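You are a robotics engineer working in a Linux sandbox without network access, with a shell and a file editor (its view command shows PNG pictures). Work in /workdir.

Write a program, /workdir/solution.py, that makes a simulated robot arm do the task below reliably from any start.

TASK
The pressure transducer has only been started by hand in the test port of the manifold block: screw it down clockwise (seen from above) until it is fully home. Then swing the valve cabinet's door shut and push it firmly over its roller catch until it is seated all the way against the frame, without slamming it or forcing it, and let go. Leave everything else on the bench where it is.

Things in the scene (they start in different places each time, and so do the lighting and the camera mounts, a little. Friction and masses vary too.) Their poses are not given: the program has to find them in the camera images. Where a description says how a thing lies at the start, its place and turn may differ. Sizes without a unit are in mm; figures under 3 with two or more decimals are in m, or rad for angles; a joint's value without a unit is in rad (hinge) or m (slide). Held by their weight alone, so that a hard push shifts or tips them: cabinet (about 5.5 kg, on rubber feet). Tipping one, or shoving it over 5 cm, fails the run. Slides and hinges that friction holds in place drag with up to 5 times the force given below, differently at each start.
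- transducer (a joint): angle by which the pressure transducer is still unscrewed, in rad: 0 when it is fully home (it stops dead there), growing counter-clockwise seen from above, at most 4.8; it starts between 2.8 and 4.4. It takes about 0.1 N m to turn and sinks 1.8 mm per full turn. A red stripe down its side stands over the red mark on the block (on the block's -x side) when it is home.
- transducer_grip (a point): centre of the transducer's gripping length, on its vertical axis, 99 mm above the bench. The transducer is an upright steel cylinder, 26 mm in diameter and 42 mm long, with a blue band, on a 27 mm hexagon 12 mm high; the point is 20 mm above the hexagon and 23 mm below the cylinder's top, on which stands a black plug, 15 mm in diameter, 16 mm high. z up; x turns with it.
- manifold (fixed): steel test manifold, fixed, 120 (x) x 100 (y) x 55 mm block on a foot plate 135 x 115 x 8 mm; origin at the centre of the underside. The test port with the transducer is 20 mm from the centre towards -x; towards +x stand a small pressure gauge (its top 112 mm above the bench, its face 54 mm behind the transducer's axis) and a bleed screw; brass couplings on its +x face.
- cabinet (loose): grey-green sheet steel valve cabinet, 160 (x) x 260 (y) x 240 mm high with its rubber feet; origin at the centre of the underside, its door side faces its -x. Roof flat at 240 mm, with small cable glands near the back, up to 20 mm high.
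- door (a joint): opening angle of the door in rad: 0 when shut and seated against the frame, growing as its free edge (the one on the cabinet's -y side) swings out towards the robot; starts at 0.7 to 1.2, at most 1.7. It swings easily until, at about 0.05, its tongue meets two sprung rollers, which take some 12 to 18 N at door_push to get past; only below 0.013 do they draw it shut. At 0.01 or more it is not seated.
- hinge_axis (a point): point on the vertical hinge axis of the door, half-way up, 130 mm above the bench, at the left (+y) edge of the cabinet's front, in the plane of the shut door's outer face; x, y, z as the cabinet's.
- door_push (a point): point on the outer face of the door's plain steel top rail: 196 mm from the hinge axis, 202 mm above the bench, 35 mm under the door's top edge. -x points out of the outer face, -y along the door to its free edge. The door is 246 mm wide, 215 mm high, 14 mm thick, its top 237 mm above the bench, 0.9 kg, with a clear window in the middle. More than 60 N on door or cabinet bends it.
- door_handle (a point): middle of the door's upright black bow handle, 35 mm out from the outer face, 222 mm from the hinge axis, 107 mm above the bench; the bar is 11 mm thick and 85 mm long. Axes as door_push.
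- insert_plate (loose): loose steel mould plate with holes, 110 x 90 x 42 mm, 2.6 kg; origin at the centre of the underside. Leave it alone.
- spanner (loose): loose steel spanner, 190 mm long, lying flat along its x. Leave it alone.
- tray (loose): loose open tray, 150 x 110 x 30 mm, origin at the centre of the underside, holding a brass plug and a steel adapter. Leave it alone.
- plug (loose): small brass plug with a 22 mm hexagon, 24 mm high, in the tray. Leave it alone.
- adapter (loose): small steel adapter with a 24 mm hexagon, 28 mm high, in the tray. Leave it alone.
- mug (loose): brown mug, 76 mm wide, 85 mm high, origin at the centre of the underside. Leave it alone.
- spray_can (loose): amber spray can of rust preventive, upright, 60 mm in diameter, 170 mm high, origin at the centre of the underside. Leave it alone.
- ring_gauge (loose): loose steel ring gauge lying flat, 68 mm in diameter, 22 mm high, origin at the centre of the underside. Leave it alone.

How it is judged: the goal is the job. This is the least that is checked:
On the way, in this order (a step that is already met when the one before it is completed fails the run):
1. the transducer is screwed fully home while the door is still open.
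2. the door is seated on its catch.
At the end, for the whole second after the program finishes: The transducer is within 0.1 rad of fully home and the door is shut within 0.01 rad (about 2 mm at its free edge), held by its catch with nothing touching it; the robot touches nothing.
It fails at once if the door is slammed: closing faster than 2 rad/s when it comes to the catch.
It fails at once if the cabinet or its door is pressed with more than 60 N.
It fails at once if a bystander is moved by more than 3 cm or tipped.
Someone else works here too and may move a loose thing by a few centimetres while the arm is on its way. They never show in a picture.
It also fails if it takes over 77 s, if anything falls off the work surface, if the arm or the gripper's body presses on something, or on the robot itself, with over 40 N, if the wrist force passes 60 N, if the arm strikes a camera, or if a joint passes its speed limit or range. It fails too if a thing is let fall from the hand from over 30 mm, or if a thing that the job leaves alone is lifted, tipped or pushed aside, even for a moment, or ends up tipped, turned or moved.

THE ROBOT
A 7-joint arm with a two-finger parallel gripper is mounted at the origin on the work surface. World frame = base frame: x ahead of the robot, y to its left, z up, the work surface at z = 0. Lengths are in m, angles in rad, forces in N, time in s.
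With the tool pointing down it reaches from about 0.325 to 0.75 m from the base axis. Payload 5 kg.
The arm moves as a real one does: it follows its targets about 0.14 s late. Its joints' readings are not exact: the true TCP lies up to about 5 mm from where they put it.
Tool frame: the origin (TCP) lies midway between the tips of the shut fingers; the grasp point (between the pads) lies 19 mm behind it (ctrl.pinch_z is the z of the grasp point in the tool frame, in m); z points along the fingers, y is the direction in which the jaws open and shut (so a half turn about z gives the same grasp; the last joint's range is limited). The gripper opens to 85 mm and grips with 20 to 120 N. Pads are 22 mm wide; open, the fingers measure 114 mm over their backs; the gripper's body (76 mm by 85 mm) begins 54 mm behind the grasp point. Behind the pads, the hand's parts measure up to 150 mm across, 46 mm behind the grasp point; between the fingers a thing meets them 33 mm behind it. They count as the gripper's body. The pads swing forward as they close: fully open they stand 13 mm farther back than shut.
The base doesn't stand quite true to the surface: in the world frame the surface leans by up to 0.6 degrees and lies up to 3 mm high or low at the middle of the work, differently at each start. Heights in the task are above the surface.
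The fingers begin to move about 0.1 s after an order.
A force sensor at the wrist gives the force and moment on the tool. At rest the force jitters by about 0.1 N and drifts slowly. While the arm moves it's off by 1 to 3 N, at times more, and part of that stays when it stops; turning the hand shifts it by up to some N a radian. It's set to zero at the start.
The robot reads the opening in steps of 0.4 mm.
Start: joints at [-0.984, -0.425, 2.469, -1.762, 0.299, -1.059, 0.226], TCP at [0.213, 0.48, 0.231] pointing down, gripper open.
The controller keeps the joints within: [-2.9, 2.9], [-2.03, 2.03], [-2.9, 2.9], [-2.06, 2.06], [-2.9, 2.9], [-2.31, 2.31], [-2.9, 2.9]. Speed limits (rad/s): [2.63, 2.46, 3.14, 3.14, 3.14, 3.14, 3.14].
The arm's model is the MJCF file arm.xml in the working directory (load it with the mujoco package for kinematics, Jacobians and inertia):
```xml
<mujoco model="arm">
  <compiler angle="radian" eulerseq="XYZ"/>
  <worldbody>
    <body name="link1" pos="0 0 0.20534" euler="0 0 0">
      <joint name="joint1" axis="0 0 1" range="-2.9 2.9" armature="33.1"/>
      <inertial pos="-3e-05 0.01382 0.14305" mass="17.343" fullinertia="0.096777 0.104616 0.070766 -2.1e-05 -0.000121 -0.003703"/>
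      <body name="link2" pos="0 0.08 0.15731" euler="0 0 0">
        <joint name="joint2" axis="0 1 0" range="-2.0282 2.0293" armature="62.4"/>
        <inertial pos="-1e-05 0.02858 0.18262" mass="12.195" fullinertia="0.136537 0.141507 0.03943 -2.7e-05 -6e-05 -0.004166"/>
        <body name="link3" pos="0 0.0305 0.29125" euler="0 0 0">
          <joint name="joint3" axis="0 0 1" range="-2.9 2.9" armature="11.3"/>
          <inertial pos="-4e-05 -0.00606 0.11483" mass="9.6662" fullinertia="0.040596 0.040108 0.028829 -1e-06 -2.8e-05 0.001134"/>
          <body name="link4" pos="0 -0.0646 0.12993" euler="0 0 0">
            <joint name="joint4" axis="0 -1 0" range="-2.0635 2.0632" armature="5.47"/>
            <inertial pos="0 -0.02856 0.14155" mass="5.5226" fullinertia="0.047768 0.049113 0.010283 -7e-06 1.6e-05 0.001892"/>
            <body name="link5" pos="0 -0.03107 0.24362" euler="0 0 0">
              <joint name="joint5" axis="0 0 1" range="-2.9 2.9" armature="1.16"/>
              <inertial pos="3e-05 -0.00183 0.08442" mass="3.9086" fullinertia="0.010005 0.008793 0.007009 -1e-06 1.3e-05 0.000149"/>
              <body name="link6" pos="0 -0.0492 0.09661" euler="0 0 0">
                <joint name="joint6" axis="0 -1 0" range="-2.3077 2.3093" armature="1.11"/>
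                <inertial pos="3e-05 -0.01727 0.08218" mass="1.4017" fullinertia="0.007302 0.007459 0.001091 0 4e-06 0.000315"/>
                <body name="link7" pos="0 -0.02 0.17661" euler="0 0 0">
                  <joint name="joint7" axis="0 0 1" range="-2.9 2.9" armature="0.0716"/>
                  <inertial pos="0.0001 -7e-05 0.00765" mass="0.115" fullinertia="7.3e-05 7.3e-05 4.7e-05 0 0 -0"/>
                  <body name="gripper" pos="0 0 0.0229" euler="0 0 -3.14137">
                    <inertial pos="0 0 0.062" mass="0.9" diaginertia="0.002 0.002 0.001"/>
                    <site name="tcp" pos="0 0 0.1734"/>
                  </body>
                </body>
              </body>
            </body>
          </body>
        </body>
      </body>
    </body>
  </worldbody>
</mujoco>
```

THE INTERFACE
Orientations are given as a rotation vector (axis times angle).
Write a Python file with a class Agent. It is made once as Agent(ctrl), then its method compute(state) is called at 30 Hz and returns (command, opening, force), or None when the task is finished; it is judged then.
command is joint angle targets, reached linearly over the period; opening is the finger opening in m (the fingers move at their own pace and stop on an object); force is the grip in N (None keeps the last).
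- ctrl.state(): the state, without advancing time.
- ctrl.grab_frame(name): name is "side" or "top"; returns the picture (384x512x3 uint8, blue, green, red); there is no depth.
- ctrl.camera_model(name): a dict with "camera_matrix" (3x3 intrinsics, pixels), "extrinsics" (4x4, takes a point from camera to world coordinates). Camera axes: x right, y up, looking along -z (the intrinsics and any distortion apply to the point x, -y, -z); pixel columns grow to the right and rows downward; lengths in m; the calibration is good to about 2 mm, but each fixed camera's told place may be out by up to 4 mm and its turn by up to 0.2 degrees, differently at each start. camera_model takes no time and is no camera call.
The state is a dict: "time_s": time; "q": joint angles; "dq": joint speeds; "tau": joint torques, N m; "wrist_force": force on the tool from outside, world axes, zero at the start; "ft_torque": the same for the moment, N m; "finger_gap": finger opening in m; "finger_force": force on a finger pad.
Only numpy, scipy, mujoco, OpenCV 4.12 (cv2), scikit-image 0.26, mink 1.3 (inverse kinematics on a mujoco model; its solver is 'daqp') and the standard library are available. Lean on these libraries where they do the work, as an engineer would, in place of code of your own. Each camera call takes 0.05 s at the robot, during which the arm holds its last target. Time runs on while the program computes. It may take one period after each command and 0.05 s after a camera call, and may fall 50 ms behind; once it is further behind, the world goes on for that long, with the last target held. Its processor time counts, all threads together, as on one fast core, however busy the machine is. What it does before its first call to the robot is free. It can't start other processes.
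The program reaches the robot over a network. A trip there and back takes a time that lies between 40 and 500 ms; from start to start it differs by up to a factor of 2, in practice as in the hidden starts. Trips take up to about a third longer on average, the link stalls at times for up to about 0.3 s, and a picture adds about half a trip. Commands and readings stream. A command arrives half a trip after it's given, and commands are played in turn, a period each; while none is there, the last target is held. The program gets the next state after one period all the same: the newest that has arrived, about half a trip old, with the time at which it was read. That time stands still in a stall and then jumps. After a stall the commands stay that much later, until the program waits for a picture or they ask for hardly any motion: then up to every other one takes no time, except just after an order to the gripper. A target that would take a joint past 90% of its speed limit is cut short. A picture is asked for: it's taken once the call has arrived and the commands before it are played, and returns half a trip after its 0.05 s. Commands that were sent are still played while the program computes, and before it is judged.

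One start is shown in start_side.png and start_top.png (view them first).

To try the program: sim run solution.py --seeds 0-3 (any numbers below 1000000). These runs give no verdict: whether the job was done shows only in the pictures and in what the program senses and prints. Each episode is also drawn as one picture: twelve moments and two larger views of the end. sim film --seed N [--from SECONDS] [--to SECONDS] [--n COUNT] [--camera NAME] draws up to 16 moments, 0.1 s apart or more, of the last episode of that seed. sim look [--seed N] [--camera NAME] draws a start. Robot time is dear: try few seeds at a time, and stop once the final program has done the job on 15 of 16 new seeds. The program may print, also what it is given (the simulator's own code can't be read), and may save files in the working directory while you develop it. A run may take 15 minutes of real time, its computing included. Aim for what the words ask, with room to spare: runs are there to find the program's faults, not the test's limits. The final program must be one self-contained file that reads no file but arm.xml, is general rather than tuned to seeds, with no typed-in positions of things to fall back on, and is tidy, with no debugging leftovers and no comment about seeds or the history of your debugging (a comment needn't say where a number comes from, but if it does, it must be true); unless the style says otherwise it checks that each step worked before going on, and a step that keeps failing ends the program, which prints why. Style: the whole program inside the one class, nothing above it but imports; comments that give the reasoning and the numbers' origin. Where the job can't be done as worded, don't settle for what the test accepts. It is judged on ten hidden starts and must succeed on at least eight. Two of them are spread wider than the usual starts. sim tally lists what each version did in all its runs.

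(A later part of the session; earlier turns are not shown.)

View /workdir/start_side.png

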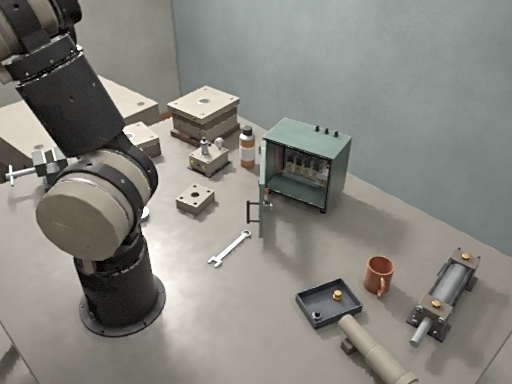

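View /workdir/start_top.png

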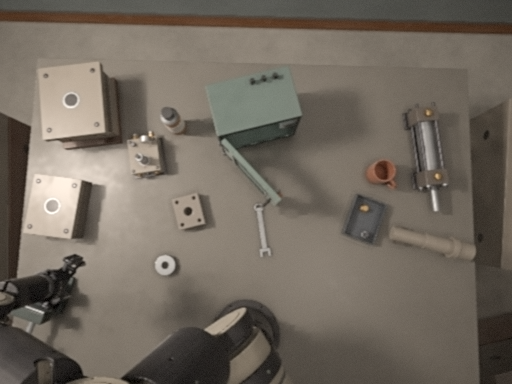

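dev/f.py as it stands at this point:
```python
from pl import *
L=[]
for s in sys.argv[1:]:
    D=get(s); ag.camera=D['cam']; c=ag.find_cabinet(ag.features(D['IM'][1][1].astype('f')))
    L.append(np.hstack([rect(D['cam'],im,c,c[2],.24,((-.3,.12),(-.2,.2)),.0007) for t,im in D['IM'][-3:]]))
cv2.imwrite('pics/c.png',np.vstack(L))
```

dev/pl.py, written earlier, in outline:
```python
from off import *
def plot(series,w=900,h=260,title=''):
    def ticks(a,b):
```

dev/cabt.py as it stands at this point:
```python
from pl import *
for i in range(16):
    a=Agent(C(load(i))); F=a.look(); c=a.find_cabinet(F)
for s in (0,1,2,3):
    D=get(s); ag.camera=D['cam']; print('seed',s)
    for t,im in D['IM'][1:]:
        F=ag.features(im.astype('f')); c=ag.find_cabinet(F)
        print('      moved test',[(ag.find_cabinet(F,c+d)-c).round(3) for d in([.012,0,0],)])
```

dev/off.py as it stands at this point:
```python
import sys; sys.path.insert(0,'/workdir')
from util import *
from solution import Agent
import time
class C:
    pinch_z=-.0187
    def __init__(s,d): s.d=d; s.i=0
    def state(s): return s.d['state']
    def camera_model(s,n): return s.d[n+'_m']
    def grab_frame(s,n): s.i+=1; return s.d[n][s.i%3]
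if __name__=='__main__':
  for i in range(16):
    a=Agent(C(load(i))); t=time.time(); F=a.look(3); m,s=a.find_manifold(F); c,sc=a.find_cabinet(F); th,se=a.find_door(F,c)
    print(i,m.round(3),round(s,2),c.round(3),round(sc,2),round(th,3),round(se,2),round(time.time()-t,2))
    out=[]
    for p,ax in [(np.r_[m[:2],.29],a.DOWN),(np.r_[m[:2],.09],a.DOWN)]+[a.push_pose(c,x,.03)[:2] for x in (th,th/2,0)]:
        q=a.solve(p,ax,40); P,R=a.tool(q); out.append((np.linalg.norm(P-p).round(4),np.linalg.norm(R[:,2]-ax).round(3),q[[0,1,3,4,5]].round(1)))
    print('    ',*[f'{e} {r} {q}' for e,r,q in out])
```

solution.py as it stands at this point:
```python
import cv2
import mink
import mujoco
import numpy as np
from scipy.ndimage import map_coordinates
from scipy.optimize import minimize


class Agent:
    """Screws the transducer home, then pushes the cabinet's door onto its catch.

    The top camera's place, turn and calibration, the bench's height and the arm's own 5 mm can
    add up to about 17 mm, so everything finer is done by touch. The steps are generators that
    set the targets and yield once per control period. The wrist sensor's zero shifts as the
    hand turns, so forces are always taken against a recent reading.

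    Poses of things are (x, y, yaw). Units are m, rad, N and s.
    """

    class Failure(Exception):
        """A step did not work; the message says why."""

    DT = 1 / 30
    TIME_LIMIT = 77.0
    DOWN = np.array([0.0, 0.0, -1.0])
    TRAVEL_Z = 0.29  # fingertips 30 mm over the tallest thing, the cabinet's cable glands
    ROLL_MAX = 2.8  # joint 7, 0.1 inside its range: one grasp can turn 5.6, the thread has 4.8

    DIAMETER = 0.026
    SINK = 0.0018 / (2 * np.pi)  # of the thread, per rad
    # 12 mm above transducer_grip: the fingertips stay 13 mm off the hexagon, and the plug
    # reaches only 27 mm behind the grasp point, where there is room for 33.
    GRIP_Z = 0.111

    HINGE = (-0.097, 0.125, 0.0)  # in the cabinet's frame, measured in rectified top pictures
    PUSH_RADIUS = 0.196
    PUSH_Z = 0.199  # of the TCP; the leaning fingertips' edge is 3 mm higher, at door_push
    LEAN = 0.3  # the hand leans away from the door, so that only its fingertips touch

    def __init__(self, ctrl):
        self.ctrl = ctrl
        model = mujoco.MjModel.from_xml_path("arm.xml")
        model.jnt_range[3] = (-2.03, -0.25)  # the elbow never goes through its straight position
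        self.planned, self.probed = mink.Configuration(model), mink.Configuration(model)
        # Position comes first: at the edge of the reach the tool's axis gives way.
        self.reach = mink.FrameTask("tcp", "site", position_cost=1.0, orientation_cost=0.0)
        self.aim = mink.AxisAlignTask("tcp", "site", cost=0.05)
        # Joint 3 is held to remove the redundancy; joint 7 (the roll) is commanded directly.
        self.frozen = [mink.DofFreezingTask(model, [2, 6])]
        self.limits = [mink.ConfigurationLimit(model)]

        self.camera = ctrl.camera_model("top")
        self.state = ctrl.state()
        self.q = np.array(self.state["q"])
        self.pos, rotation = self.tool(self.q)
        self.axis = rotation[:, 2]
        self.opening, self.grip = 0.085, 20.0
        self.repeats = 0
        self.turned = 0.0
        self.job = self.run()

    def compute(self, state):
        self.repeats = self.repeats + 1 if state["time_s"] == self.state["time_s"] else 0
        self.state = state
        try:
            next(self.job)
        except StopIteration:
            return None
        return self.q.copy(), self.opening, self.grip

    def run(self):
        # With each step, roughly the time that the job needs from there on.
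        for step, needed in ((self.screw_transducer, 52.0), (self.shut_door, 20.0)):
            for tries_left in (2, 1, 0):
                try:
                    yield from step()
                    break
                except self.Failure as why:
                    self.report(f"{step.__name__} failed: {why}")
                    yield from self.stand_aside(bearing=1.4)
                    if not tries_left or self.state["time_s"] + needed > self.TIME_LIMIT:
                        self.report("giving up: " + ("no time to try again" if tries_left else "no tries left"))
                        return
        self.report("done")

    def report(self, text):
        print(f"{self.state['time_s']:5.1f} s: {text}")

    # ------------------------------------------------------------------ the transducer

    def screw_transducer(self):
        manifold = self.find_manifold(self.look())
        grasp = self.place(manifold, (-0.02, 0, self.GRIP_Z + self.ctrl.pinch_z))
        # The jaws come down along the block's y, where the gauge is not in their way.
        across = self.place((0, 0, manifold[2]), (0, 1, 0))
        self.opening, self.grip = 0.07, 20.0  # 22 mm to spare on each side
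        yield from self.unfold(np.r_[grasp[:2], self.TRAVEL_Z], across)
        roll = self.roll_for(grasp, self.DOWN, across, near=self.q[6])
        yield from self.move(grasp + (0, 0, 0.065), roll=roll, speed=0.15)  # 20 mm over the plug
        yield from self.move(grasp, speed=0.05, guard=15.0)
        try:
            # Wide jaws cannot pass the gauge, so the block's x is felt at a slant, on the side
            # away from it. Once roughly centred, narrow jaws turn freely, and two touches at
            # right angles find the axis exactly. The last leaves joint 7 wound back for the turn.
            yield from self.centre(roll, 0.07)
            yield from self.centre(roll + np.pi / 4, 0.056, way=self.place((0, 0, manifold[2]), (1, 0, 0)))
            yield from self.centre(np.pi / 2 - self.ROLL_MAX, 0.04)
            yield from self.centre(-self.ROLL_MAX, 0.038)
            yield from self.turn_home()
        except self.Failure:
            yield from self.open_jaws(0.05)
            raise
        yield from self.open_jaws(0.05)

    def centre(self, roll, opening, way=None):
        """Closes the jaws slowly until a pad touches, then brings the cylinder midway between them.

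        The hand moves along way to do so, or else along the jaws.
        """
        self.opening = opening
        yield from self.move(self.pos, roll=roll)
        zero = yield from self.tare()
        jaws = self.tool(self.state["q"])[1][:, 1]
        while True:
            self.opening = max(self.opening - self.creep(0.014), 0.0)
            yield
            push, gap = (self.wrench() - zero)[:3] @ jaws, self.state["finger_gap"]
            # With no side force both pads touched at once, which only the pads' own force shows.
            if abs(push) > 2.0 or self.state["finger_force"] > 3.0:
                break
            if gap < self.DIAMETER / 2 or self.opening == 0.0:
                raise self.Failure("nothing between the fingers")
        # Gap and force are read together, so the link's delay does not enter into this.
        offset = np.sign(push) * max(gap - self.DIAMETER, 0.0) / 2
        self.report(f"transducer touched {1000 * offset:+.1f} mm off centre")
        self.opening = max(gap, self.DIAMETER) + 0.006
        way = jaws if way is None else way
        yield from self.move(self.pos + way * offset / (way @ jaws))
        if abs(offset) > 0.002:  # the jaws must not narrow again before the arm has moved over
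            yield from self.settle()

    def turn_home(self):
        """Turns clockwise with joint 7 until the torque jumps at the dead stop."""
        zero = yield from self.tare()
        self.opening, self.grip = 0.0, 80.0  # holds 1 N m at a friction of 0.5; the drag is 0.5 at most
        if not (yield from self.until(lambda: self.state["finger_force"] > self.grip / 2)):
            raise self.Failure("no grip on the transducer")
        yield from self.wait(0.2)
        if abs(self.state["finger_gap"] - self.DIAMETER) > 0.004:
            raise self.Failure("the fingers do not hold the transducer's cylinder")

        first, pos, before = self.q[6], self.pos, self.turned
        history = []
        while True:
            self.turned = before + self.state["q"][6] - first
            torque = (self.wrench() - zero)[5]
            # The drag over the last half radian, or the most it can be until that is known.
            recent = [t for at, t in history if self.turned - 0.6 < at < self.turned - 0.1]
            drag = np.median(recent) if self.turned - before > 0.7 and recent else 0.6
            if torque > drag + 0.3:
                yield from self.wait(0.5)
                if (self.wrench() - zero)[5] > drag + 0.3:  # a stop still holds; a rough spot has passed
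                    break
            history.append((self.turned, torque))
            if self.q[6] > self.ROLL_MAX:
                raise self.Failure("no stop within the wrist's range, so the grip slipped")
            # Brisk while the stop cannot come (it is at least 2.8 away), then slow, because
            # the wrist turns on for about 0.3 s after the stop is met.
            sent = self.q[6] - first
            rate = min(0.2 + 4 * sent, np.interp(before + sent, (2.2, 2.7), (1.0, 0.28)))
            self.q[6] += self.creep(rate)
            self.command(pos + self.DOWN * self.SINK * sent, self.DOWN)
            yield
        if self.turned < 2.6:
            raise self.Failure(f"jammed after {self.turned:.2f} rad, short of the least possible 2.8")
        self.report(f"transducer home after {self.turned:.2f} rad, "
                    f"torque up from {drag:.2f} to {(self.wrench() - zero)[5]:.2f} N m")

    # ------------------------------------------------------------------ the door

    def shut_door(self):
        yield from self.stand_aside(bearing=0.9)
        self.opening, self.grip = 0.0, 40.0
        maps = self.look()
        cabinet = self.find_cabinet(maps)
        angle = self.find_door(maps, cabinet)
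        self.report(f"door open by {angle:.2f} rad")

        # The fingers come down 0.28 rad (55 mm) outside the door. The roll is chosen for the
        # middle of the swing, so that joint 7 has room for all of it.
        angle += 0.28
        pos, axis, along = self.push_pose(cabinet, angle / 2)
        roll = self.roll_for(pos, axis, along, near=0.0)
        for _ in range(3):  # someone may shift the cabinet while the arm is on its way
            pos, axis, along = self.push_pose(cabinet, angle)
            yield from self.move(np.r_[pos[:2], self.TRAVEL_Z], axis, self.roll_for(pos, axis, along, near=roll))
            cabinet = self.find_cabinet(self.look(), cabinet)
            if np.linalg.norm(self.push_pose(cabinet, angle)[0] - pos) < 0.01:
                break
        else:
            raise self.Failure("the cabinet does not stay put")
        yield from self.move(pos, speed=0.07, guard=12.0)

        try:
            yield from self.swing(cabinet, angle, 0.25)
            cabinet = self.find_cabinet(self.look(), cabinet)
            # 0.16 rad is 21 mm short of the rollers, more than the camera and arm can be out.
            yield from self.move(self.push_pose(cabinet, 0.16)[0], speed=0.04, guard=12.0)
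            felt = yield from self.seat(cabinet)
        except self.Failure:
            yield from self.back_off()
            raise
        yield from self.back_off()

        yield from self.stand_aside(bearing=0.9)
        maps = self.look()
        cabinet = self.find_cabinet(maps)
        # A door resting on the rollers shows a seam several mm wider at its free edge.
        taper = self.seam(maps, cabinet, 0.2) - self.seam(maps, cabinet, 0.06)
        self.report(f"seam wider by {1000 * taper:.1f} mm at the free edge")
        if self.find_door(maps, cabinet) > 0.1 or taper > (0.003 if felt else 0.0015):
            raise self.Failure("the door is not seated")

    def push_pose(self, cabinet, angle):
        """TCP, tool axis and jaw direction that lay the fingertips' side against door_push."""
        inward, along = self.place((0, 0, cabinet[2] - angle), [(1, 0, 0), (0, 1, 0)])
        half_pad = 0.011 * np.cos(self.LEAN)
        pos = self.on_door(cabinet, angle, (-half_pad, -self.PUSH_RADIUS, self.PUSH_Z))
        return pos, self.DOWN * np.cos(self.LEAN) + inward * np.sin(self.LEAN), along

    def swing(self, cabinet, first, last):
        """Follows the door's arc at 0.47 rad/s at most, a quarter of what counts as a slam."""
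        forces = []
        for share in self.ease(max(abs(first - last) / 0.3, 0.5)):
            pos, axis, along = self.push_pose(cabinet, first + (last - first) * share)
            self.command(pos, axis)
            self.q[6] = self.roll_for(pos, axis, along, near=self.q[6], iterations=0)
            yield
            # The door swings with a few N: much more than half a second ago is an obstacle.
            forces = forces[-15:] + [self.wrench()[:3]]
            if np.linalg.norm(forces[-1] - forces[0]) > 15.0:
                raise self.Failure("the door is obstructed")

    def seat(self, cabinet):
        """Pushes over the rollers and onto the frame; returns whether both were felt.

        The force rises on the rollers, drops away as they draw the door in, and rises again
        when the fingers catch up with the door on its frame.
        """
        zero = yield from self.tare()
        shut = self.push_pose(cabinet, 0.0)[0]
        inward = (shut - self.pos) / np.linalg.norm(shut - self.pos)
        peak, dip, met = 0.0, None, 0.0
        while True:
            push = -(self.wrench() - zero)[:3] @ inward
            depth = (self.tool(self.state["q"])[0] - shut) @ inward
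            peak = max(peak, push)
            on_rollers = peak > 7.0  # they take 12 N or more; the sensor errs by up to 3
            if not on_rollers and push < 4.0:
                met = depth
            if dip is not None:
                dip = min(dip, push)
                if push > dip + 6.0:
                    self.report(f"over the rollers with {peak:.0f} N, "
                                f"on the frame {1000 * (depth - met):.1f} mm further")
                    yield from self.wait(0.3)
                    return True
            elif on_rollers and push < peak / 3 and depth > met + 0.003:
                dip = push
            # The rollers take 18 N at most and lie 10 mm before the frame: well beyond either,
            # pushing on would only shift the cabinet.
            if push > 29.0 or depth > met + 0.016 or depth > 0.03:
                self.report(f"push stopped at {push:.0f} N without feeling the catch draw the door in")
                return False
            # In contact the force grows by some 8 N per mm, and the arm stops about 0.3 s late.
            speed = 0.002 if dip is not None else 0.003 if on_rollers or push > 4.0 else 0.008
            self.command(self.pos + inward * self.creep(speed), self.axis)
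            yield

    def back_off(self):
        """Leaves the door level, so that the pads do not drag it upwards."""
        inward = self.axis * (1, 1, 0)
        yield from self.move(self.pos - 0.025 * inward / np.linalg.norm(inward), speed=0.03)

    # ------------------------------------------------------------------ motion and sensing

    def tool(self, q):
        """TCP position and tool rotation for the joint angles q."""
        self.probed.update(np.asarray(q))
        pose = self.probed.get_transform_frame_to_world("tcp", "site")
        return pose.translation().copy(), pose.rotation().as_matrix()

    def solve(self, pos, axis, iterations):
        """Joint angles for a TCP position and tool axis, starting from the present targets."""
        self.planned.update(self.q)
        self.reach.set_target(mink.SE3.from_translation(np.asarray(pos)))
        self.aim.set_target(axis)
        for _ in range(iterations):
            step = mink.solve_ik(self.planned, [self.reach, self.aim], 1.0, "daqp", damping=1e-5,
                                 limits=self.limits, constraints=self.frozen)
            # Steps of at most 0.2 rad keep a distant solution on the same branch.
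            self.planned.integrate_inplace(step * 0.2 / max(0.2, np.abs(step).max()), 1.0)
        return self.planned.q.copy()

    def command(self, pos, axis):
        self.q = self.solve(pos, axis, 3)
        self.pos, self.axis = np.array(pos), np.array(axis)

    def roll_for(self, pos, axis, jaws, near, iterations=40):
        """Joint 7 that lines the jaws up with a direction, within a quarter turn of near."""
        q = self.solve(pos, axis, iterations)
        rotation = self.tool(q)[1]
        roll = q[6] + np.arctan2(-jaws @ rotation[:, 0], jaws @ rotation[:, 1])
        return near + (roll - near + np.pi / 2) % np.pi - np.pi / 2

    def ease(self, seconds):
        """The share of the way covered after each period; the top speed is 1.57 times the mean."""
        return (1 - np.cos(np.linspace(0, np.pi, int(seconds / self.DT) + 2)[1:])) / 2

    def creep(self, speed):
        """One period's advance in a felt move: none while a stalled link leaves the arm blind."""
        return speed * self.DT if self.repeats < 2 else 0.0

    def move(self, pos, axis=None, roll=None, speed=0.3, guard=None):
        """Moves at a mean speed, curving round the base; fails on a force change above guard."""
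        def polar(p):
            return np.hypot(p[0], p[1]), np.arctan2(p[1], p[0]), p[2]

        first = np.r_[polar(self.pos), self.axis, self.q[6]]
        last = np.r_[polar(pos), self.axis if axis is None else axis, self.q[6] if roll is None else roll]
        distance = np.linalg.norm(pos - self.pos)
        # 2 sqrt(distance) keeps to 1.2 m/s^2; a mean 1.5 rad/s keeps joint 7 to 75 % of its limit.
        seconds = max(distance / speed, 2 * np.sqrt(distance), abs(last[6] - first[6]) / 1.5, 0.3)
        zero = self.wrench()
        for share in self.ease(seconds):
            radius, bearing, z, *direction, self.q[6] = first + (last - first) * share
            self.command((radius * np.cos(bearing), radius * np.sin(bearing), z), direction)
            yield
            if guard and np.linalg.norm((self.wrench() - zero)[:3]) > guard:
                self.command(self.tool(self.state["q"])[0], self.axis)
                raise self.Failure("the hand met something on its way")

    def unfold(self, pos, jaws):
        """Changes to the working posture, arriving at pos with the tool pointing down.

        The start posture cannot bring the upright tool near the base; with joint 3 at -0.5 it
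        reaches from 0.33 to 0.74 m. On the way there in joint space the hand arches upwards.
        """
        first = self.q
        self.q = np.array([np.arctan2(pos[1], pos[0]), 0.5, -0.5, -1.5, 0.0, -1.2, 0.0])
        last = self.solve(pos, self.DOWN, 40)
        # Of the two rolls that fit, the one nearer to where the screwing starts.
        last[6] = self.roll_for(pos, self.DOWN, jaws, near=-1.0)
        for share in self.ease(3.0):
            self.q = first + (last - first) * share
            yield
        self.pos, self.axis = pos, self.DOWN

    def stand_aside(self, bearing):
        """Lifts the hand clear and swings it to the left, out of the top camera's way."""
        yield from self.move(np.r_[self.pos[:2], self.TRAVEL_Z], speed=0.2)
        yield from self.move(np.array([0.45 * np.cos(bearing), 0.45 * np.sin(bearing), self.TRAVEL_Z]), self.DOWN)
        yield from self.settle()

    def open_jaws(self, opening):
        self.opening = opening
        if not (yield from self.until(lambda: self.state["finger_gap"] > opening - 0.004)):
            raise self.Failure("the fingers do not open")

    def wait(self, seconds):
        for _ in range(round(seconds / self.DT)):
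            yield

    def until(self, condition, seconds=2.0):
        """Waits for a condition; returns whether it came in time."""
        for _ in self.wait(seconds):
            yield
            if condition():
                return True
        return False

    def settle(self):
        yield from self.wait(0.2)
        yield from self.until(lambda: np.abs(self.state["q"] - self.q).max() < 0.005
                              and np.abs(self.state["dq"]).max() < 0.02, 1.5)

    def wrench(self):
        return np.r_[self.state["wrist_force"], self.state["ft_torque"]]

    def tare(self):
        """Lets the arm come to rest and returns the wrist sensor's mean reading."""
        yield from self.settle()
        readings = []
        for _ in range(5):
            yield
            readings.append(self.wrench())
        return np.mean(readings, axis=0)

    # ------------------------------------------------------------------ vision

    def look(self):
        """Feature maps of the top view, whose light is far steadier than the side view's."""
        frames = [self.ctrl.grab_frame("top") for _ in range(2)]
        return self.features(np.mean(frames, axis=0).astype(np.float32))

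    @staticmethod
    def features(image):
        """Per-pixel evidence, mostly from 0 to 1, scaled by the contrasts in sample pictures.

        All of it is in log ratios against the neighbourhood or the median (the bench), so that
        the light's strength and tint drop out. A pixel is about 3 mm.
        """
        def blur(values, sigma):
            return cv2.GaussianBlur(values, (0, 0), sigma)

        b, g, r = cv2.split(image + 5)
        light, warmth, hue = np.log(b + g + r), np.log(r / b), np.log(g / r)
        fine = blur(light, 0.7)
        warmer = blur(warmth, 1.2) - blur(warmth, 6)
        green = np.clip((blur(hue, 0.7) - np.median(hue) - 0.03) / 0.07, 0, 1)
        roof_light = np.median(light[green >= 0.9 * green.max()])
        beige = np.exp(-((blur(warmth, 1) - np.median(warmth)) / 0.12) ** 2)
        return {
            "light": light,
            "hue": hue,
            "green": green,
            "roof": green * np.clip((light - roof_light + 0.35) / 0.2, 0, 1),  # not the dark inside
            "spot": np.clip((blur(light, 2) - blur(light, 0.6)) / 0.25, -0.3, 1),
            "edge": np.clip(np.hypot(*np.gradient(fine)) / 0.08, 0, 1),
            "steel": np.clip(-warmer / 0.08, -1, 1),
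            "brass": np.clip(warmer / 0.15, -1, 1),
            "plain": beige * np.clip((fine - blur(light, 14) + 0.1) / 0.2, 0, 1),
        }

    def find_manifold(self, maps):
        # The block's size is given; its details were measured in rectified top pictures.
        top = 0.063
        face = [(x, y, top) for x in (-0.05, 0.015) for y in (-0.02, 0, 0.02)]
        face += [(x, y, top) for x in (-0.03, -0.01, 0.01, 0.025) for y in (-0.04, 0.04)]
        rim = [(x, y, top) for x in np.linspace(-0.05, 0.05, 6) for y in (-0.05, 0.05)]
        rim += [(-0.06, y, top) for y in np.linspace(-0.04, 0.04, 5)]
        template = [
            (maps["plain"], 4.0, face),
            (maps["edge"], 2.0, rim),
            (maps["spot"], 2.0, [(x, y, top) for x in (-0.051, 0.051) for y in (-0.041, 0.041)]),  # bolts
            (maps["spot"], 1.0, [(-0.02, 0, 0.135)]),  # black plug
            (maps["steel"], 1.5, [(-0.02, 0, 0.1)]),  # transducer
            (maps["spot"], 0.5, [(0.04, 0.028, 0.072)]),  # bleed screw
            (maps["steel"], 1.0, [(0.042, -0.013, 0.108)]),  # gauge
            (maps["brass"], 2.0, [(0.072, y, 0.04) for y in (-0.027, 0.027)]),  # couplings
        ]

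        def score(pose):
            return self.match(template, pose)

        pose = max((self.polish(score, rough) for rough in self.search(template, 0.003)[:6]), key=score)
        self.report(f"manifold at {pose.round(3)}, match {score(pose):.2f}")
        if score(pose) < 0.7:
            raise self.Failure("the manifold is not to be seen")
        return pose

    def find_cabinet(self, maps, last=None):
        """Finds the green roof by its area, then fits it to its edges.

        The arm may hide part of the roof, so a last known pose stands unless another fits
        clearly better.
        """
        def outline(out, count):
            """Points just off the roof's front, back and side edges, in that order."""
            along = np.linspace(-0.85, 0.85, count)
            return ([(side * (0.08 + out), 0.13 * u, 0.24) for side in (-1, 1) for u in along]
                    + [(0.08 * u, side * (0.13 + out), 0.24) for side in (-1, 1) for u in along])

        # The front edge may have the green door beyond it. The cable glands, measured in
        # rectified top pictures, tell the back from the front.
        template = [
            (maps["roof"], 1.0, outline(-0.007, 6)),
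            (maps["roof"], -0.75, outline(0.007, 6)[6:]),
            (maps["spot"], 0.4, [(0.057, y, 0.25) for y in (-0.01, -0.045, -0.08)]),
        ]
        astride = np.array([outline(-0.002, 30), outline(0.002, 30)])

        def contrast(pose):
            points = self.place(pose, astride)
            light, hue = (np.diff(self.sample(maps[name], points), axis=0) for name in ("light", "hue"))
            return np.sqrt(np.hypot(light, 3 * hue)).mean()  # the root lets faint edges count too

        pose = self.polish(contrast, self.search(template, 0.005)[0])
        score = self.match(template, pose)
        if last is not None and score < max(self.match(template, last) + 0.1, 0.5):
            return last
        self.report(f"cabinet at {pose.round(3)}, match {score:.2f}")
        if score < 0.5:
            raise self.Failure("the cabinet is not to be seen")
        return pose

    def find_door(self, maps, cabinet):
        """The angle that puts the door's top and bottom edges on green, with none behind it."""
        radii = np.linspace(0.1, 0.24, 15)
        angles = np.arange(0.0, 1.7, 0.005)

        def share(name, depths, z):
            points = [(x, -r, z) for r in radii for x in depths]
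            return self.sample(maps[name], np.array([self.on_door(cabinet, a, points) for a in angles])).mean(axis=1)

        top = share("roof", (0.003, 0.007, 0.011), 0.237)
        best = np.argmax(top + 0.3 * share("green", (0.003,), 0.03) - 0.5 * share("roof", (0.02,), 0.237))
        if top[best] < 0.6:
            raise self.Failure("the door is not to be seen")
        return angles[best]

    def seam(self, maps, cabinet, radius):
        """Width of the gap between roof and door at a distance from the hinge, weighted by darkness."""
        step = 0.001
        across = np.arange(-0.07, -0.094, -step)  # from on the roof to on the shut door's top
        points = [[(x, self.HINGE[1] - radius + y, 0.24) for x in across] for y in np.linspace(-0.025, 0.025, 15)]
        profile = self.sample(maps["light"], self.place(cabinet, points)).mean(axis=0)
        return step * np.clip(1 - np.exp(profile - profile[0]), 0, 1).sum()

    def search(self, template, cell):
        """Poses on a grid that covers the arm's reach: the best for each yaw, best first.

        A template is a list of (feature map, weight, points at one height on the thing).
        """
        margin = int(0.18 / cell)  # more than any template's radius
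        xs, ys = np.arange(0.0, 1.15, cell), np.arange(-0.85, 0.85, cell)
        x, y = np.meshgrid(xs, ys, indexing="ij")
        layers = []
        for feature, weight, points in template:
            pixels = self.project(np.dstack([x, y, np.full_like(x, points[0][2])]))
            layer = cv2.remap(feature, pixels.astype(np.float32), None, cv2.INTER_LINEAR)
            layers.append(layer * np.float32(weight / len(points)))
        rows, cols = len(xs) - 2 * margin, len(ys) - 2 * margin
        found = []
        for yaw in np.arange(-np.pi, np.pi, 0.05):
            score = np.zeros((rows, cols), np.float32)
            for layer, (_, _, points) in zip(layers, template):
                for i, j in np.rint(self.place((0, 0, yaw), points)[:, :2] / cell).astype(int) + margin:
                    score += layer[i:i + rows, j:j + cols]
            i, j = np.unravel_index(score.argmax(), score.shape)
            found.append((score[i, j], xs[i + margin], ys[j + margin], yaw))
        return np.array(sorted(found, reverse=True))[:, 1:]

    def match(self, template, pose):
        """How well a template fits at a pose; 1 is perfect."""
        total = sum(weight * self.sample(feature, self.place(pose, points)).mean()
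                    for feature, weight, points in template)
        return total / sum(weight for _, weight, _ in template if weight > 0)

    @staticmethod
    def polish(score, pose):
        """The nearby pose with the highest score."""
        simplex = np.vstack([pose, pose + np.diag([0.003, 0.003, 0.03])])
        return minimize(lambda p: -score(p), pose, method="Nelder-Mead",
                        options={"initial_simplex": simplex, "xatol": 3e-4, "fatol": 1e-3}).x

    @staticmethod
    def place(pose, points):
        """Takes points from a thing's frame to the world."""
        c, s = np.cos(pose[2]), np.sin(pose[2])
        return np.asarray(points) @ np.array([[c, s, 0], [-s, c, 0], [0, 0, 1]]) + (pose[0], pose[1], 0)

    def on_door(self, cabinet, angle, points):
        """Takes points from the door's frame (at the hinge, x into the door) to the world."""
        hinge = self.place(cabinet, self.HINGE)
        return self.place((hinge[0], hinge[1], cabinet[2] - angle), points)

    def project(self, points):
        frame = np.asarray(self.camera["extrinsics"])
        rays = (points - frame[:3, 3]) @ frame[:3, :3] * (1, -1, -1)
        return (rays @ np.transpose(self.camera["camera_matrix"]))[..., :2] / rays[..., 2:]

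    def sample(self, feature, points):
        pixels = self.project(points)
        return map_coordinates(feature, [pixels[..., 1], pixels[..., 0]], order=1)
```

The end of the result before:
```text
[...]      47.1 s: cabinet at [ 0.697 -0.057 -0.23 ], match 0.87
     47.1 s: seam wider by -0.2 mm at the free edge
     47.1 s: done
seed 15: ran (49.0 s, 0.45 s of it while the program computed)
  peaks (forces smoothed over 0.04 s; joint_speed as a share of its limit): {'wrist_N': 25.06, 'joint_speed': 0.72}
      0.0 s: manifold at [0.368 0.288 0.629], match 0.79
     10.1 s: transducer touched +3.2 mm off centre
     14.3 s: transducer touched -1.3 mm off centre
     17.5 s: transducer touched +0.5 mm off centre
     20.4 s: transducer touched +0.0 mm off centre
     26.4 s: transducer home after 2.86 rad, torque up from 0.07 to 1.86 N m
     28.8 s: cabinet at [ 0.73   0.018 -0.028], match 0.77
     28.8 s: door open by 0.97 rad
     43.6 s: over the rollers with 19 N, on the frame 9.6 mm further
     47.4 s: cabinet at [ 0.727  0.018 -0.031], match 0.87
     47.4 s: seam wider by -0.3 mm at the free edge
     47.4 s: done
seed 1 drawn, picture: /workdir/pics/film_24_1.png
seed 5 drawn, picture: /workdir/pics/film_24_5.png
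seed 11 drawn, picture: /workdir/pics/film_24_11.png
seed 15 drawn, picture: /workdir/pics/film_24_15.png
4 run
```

```bash
cd /workdir; python dev/f.py 5 11; python dev/pl.py 11
```

View /workdir/pics/c.png

View /workdir/pics/film_24_11.png

View /workdir/pics/p.png

```text
  0.0 s: cabinet at [ 0.721 -0.141  0.204], match 0.78
  0.0 s: cabinet at [ 0.699 -0.057 -0.226], match 0.83
```

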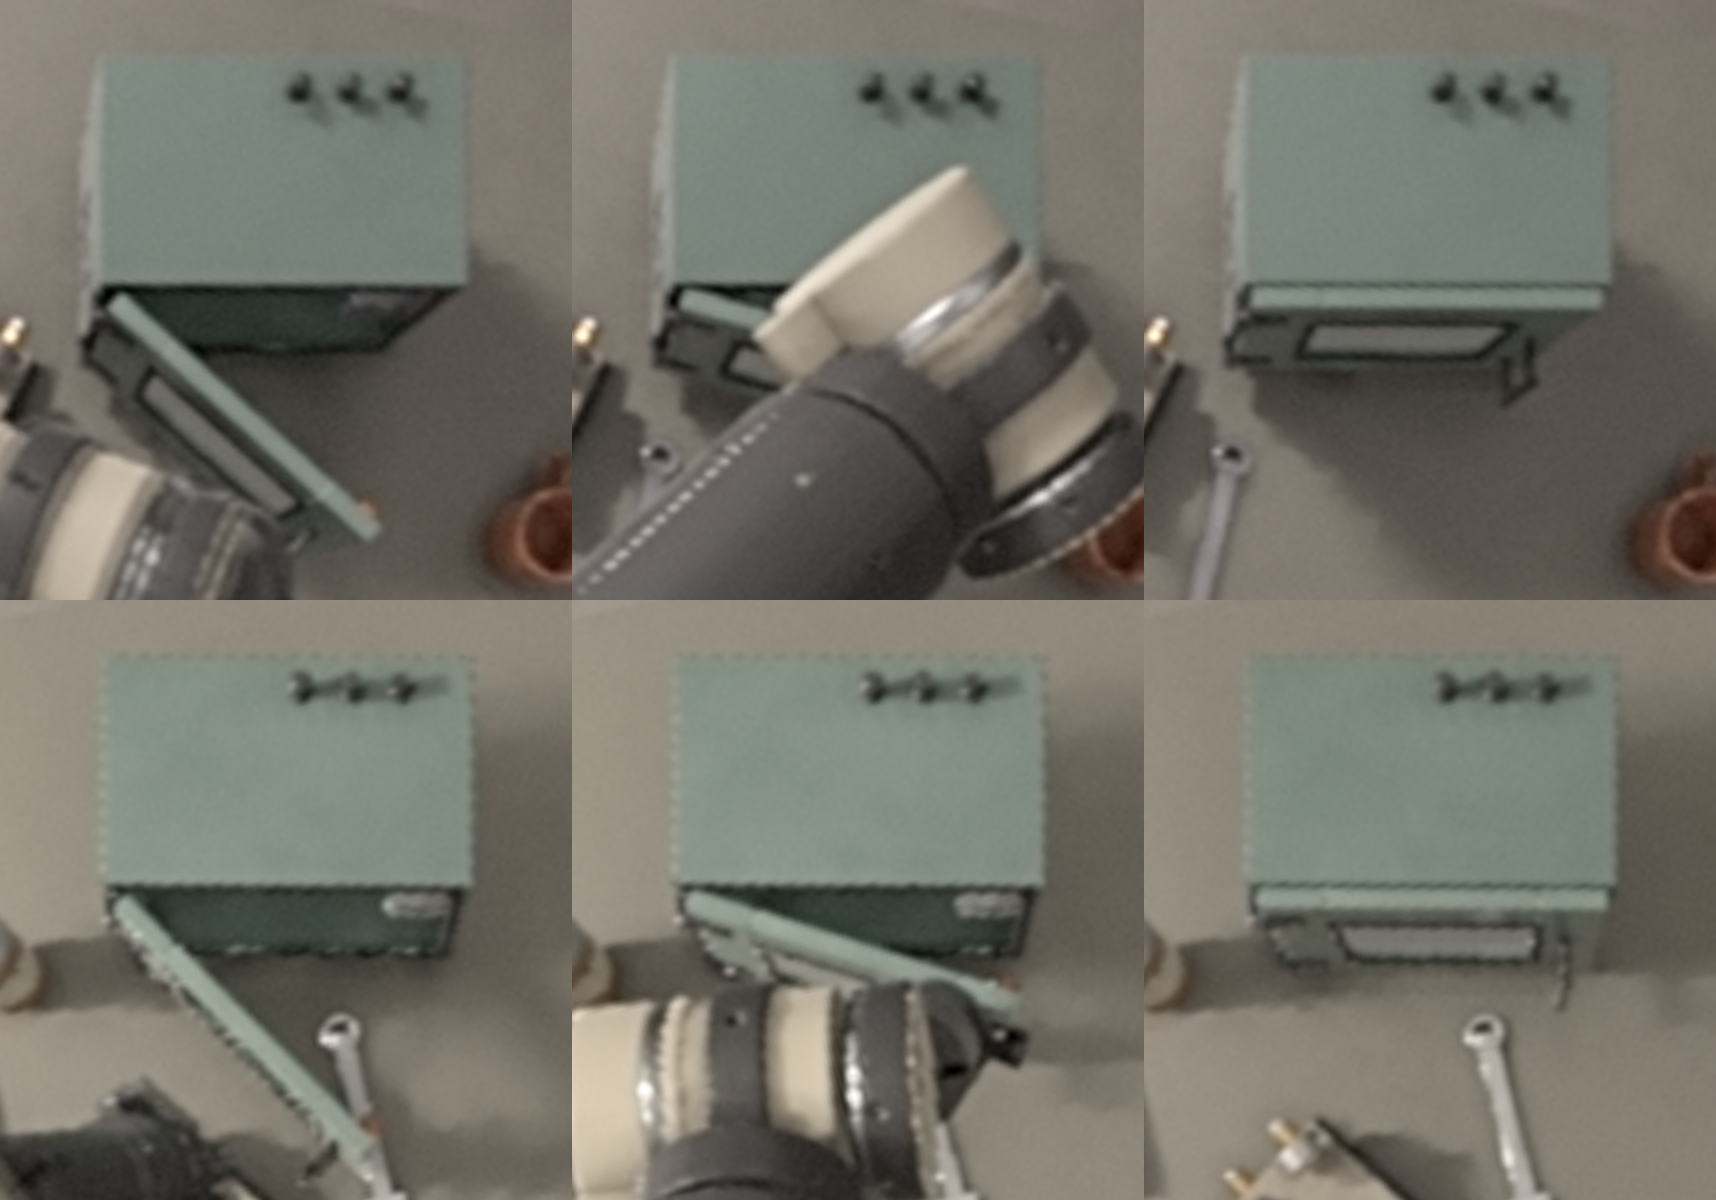

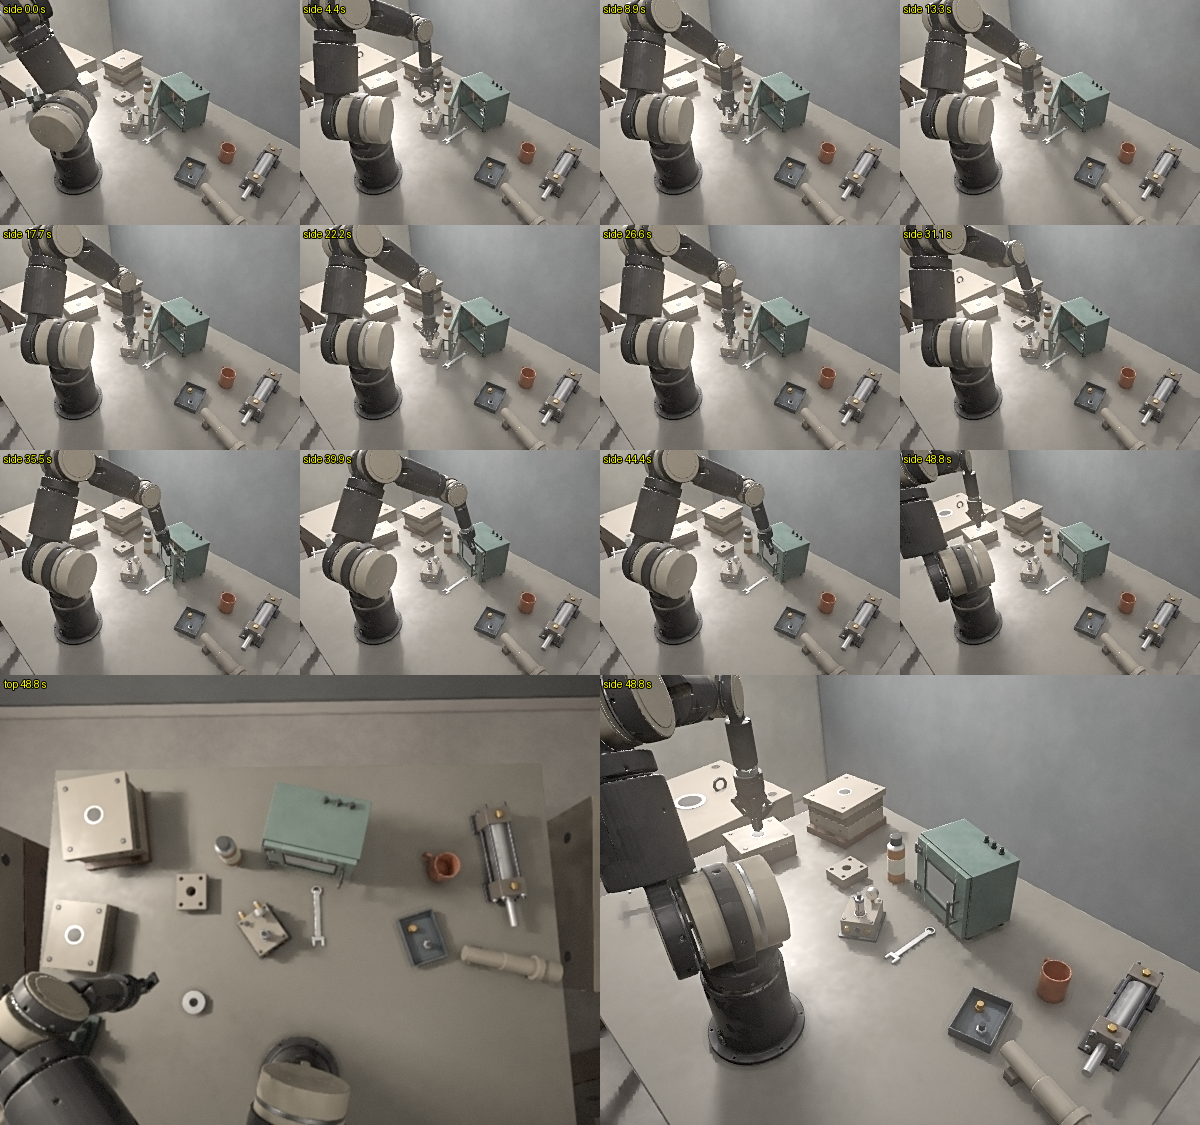

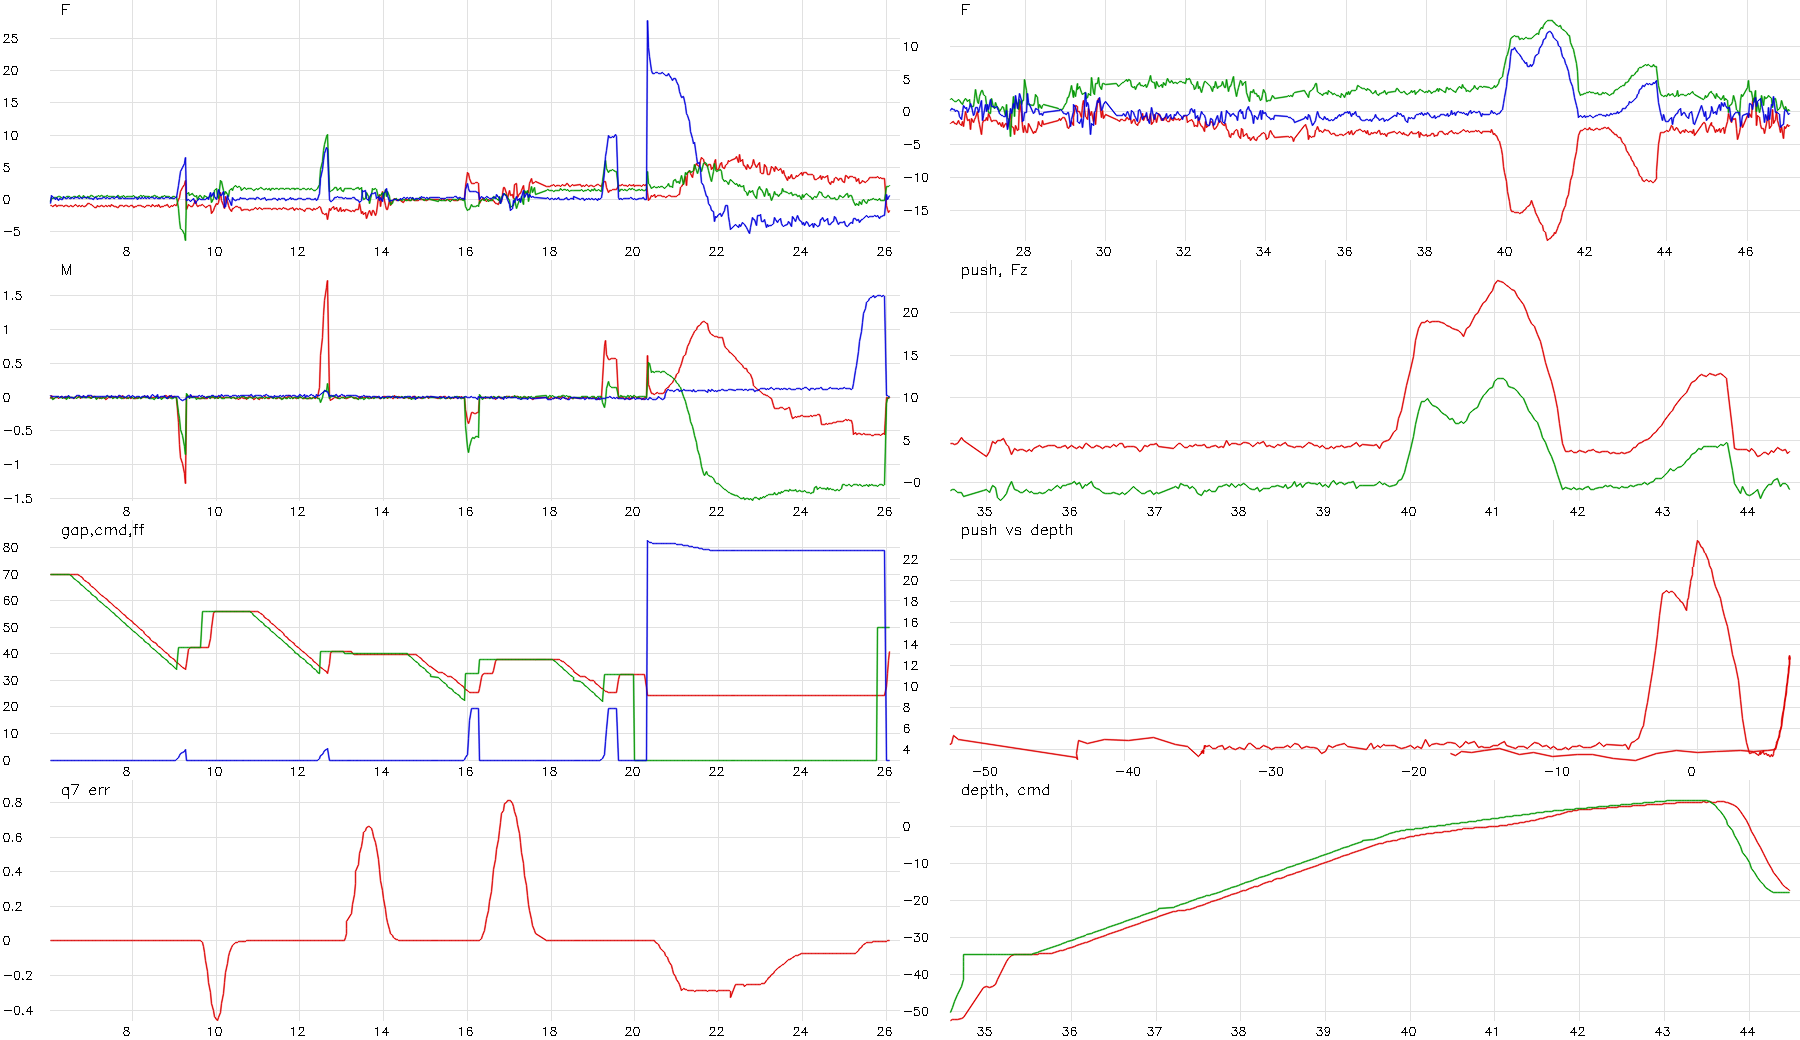

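```bash
cd /workdir; python - <<'E'
s=open('solution.py').read()
def rep(a,b):
    global s
    assert s.count(a)==1,a
    s=s.replace(a,b)
rep("pose = self.polish(contrast, self.search(template, 0.005)[0])","pose = self.polish(contrast, self.search(template, 0.005)[:4])")
rep("pose = max((self.polish(score, rough) for rough in self.search(template, 0.003)[:6]), key=score)","pose = self.polish(score, self.search(template, 0.003)[:6])")
i=s.index("    def polish"); j=s.index("    @staticmethod",i)
s=s[:i]+'''    def polish(score, poses):
        """The pose with the highest score near any of the given ones."""
        def climb(pose):
            simplex = np.vstack([pose, pose + np.diag([0.003, 0.003, 0.03])])
            return minimize(lambda p: -score(p), pose, method="Nelder-Mead",
                            options={"initial_simplex": simplex, "xatol": 3e-4, "fatol": 1e-3}).x

        return max(map(climb, poses), key=score)

'''+s[j:]
rep('''        self.opening, self.grip = 0.0, 80.0  # holds 1 N m at a friction of 0.5; the drag is 0.5 at most
        if not (yield from self.until(lambda: self.state["finger_force"] > self.grip / 2)):
''','''        self.opening = 0.0
        # Built up gradually, to spare the thread a jolt. 80 N holds 1 N m at a friction of 0.5,
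        # twice the most that the thread can drag.
        for share in self.ease(0.6):
            self.grip = 20.0 + 60.0 * share
            yield
        if not (yield from self.until(lambda: self.state["finger_force"] > 0.75 * self.grip)):
''')
rep('''        yield from self.wait(0.2)
        if abs(self.state["finger_gap"]''','''        if abs(self.state["finger_gap"]''')
open('solution.py','w').write(s)
E
cat > dev/cabt.py <<'E'
from pl import *
ag.report=lambda t:None
for s in (0,1,2,3,5,11,15):
    D=get(s); ag.camera=D['cam']; print('seed',s,[ag.find_cabinet(ag.features(im.astype('f'))).round(3).tolist() for t,im in D['IM'][1:]])
E
python dev/cabt.py
cat > dev/kin.py <<'E'
from off import *
rng=np.random.default_rng(0); lim=np.array([2.63,2.46,3.14,3.14,3.14,3.14,3.14]); d=load(0)
res=[]
for k in range(150):
    a=Agent(C(d)); a.report=lambda t:None; Q=[a.q.copy()]; err=[]
    def run(g,rec=False):
        for _ in g:
            Q.append(a.q.copy()); a.state=dict(a.state,q=a.q.copy(),dq=np.zeros(7))
            if rec: P,R=a.tool(a.q); err.append((np.linalg.norm(P-a.pos),np.linalg.norm(R[:,2]-a.axis/np.linalg.norm(a.axis)),np.hypot(*P[:2])))
    r,b,y=rng.uniform(.34,.74),rng.uniform(0,.9),rng.uniform(-.9,.9); g=np.array([r*np.cos(b),r*np.sin(b),.092]); ac=a.place((0,0,y),(0,1,0))
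    run(a.unfold(np.r_[g[:2],.29],ac)); zmin=min(a.tool(q)[0][2] for q in Q[45:]); roll=a.roll_for(g,a.DOWN,ac,a.q[6]); run(a.move(g+(0,0,.065),roll=roll,speed=.15)); run(a.move(g,speed=.05),True); e1=np.max(err,0); e1[1]=err[-1][1]; err.clear()
    for x in(roll+np.pi/4,-1.23,-2.8,1.6): run(a.move(a.pos,roll=x))
    run(a.stand_aside(.9))
    c=np.array([rng.uniform(.58,.78),rng.uniform(-.35,.08),rng.uniform(-.7,.7)]); ang=rng.uniform(.7,1.2)+.28
    p,ax,al=a.push_pose(c,ang/2); roll=a.roll_for(p,ax,al,0.); p,ax,al=a.push_pose(c,ang)
    run(a.move(np.r_[p[:2],.29],ax,a.roll_for(p,ax,al,roll))); run(a.move(p,speed=.07),True); run(a.swing(c,ang,.25),True); e2=np.max(err,0); rmin=np.min(err,0)[2]; err.clear(); run(a.move(a.push_pose(c,0)[0],speed=.04),True); e3=np.max(err,0)
    run(a.back_off()); run(a.stand_aside(.9)); Q=np.array(Q)
    v=(np.abs(np.diff(Q,axis=0))*30/lim).max()
    res.append([r,zmin,e1[0],e1[1],rmin,e2[0],e2[1],e3[0],e3[1],e3[2],v,np.abs(Q[:,6]).max(),np.abs(Q[:,5]).max()])
res=np.array(res); np.set_printoptions(precision=3,suppress=True,linewidth=150)
print('r zmin e1p e1ax rmin e2p e2ax e3p e3ax r3 v q7 q6'); print(res.min(0)); print(res.max(0)); print(res[(res[:,10]>.78)|(res[:,6]>.15)|(res[:,8]>.1)|(res[:,3]>.005)])
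E
python dev/kin.py
```

```bash
cd /workdir; cat solution.py dev/tail.py > dev/fault.py; cat >> dev/fault.py <<'E'
    tried=False
    def seat(s, cabinet):
        if s.tried:
            return (yield from super().seat(cabinet))
        s.tried=True
        zero = yield from s.tare()
        way = s.push_pose(cabinet, 0.0)[0]-s.pos; way/=np.linalg.norm(way)
        while -(s.wrench()-zero)[:3]@way < 4:
            s.command(s.pos+way*s.creep(.005), s.axis); yield
        return True
E
sim run dev/fault.py --seeds 4
```

```text
seed 0 [[0.729, -0.092, 2.89], [0.729, -0.092, -0.253], [0.731, -0.092, -0.258]]
seed 1 [[0.674, -0.167, 0.12], [0.674, -0.166, 0.122], [0.674, -0.165, 0.121], [0.672, -0.166, 0.118]]
seed 2 [[0.67, -0.288, -0.398], [0.67, -0.288, -0.398], [0.67, -0.289, -0.402], [0.667, -0.288, -0.397]]
seed 3 [[0.63, -0.23, 0.065], [0.63, -0.23, 0.065], [0.63, -0.23, 0.071], [0.627, -0.23, 0.065]]
seed 5 [[0.721, -0.141, 0.203], [0.72, -0.141, 0.203], [0.721, -0.141, 0.196], [0.719, -0.142, 0.198]]
seed 11 [[0.699, -0.057, -0.226], [0.699, -0.057, -0.225], [0.699, -0.057, -0.228], [0.697, -0.057, -0.23]]
seed 15 [[0.73, 0.018, -0.028], [0.73, 0.018, -0.028], [0.73, 0.017, -0.031], [0.727, 0.018, -0.031]]
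r zmin e1p e1ax rmin e2p e2ax e3p e3ax r3 v q7 q6
[0.343 0.285 0.    0.    0.313 0.    0.    0.    0.    0.467 0.742 2.8   1.291]
[ 0.739  0.29   0.     0.     0.671  0.013  0.258  0.     0.094  0.824 11.702  2.8    1.97 ]
[[ 0.595  0.286  0.     0.     0.313  0.013  0.258  0.     0.     0.545  3.356  2.8    1.521]
 [ 0.738  0.29   0.     0.     0.44   0.     0.     0.     0.     0.662  0.943  2.8    1.789]
 [ 0.556  0.285  0.     0.     0.325  0.001  0.198  0.     0.     0.508  0.742  2.8    1.444]
 [ 0.738  0.29   0.     0.     0.481  0.     0.     0.     0.     0.536  0.939  2.8    1.783]
 [ 0.557  0.285  0.     0.     0.347  0.001  0.18   0.     0.     0.538  0.742  2.8    1.446]
 [ 0.734  0.29   0.     0.     0.356  0.001  0.159  0.     0.     0.558  0.75   2.8    1.793]
 [ 0.723  0.29   0.     0.     0.567  0.     0.     0.     0.     0.64   0.808  2.8    1.793]
 [ 0.708  0.29   0.     0.     0.329  0.001  0.196  0.     0.     0.529  0.743  2.8    1.792]
 [ 0.346  0.29   0.     0.     0.611  0.     0.     0.     0.     0.76  11.702  2.8    1.669]
 [ 0.641  0.289  0.     0.     0.323  0.006  0.234  0.     0.     0.534  2.184  2.8    1.635]
 [ 0.727  0.29   0.     0.     0.38   0.     0.067  0.     0.     0.593  0.86   2.8    1.791]]
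```

```text
seed 4: ran (74.95 s, 0.74 s of it while the program computed)
  peaks (forces smoothed over 0.04 s; joint_speed as a share of its limit): {'wrist_N': 25.21, 'joint_speed': 0.72}
  printed:
    logs/l214041640.pkl
      0.0 s: manifold at [0.421 0.252 0.007], match 0.84
      9.6 s: transducer touched +2.2 mm off centre
     13.4 s: transducer touched -2.8 mm off centre
     17.2 s: transducer touched +0.3 mm off centre
     20.2 s: transducer touched -0.0 mm off centre
     31.8 s: transducer home after 4.40 rad, torque up from 0.08 to 1.36 N m
     34.4 s: cabinet at [ 0.7   -0.18  -0.307], match 0.76
     34.4 s: door open by 0.99 rad
     52.4 s: cabinet at [ 0.7   -0.181 -0.319], match 0.79
     52.4 s: seam wider by 3.9 mm at the free edge
     52.4 s: shut_door failed: the door is not seated
     56.1 s: cabinet at [ 0.7   -0.181 -0.319], match 0.79
     56.1 s: door open by 0.04 rad
     69.1 s: over the rollers with 21 N, on the frame 9.9 mm further
     73.3 s: cabinet at [ 0.697 -0.18  -0.311], match 0.85
     73.3 s: seam wider by 0.3 mm at the free edge
     73.3 s: done
seed 4 drawn, picture: /workdir/pics/film_25_4.png
1 run
```

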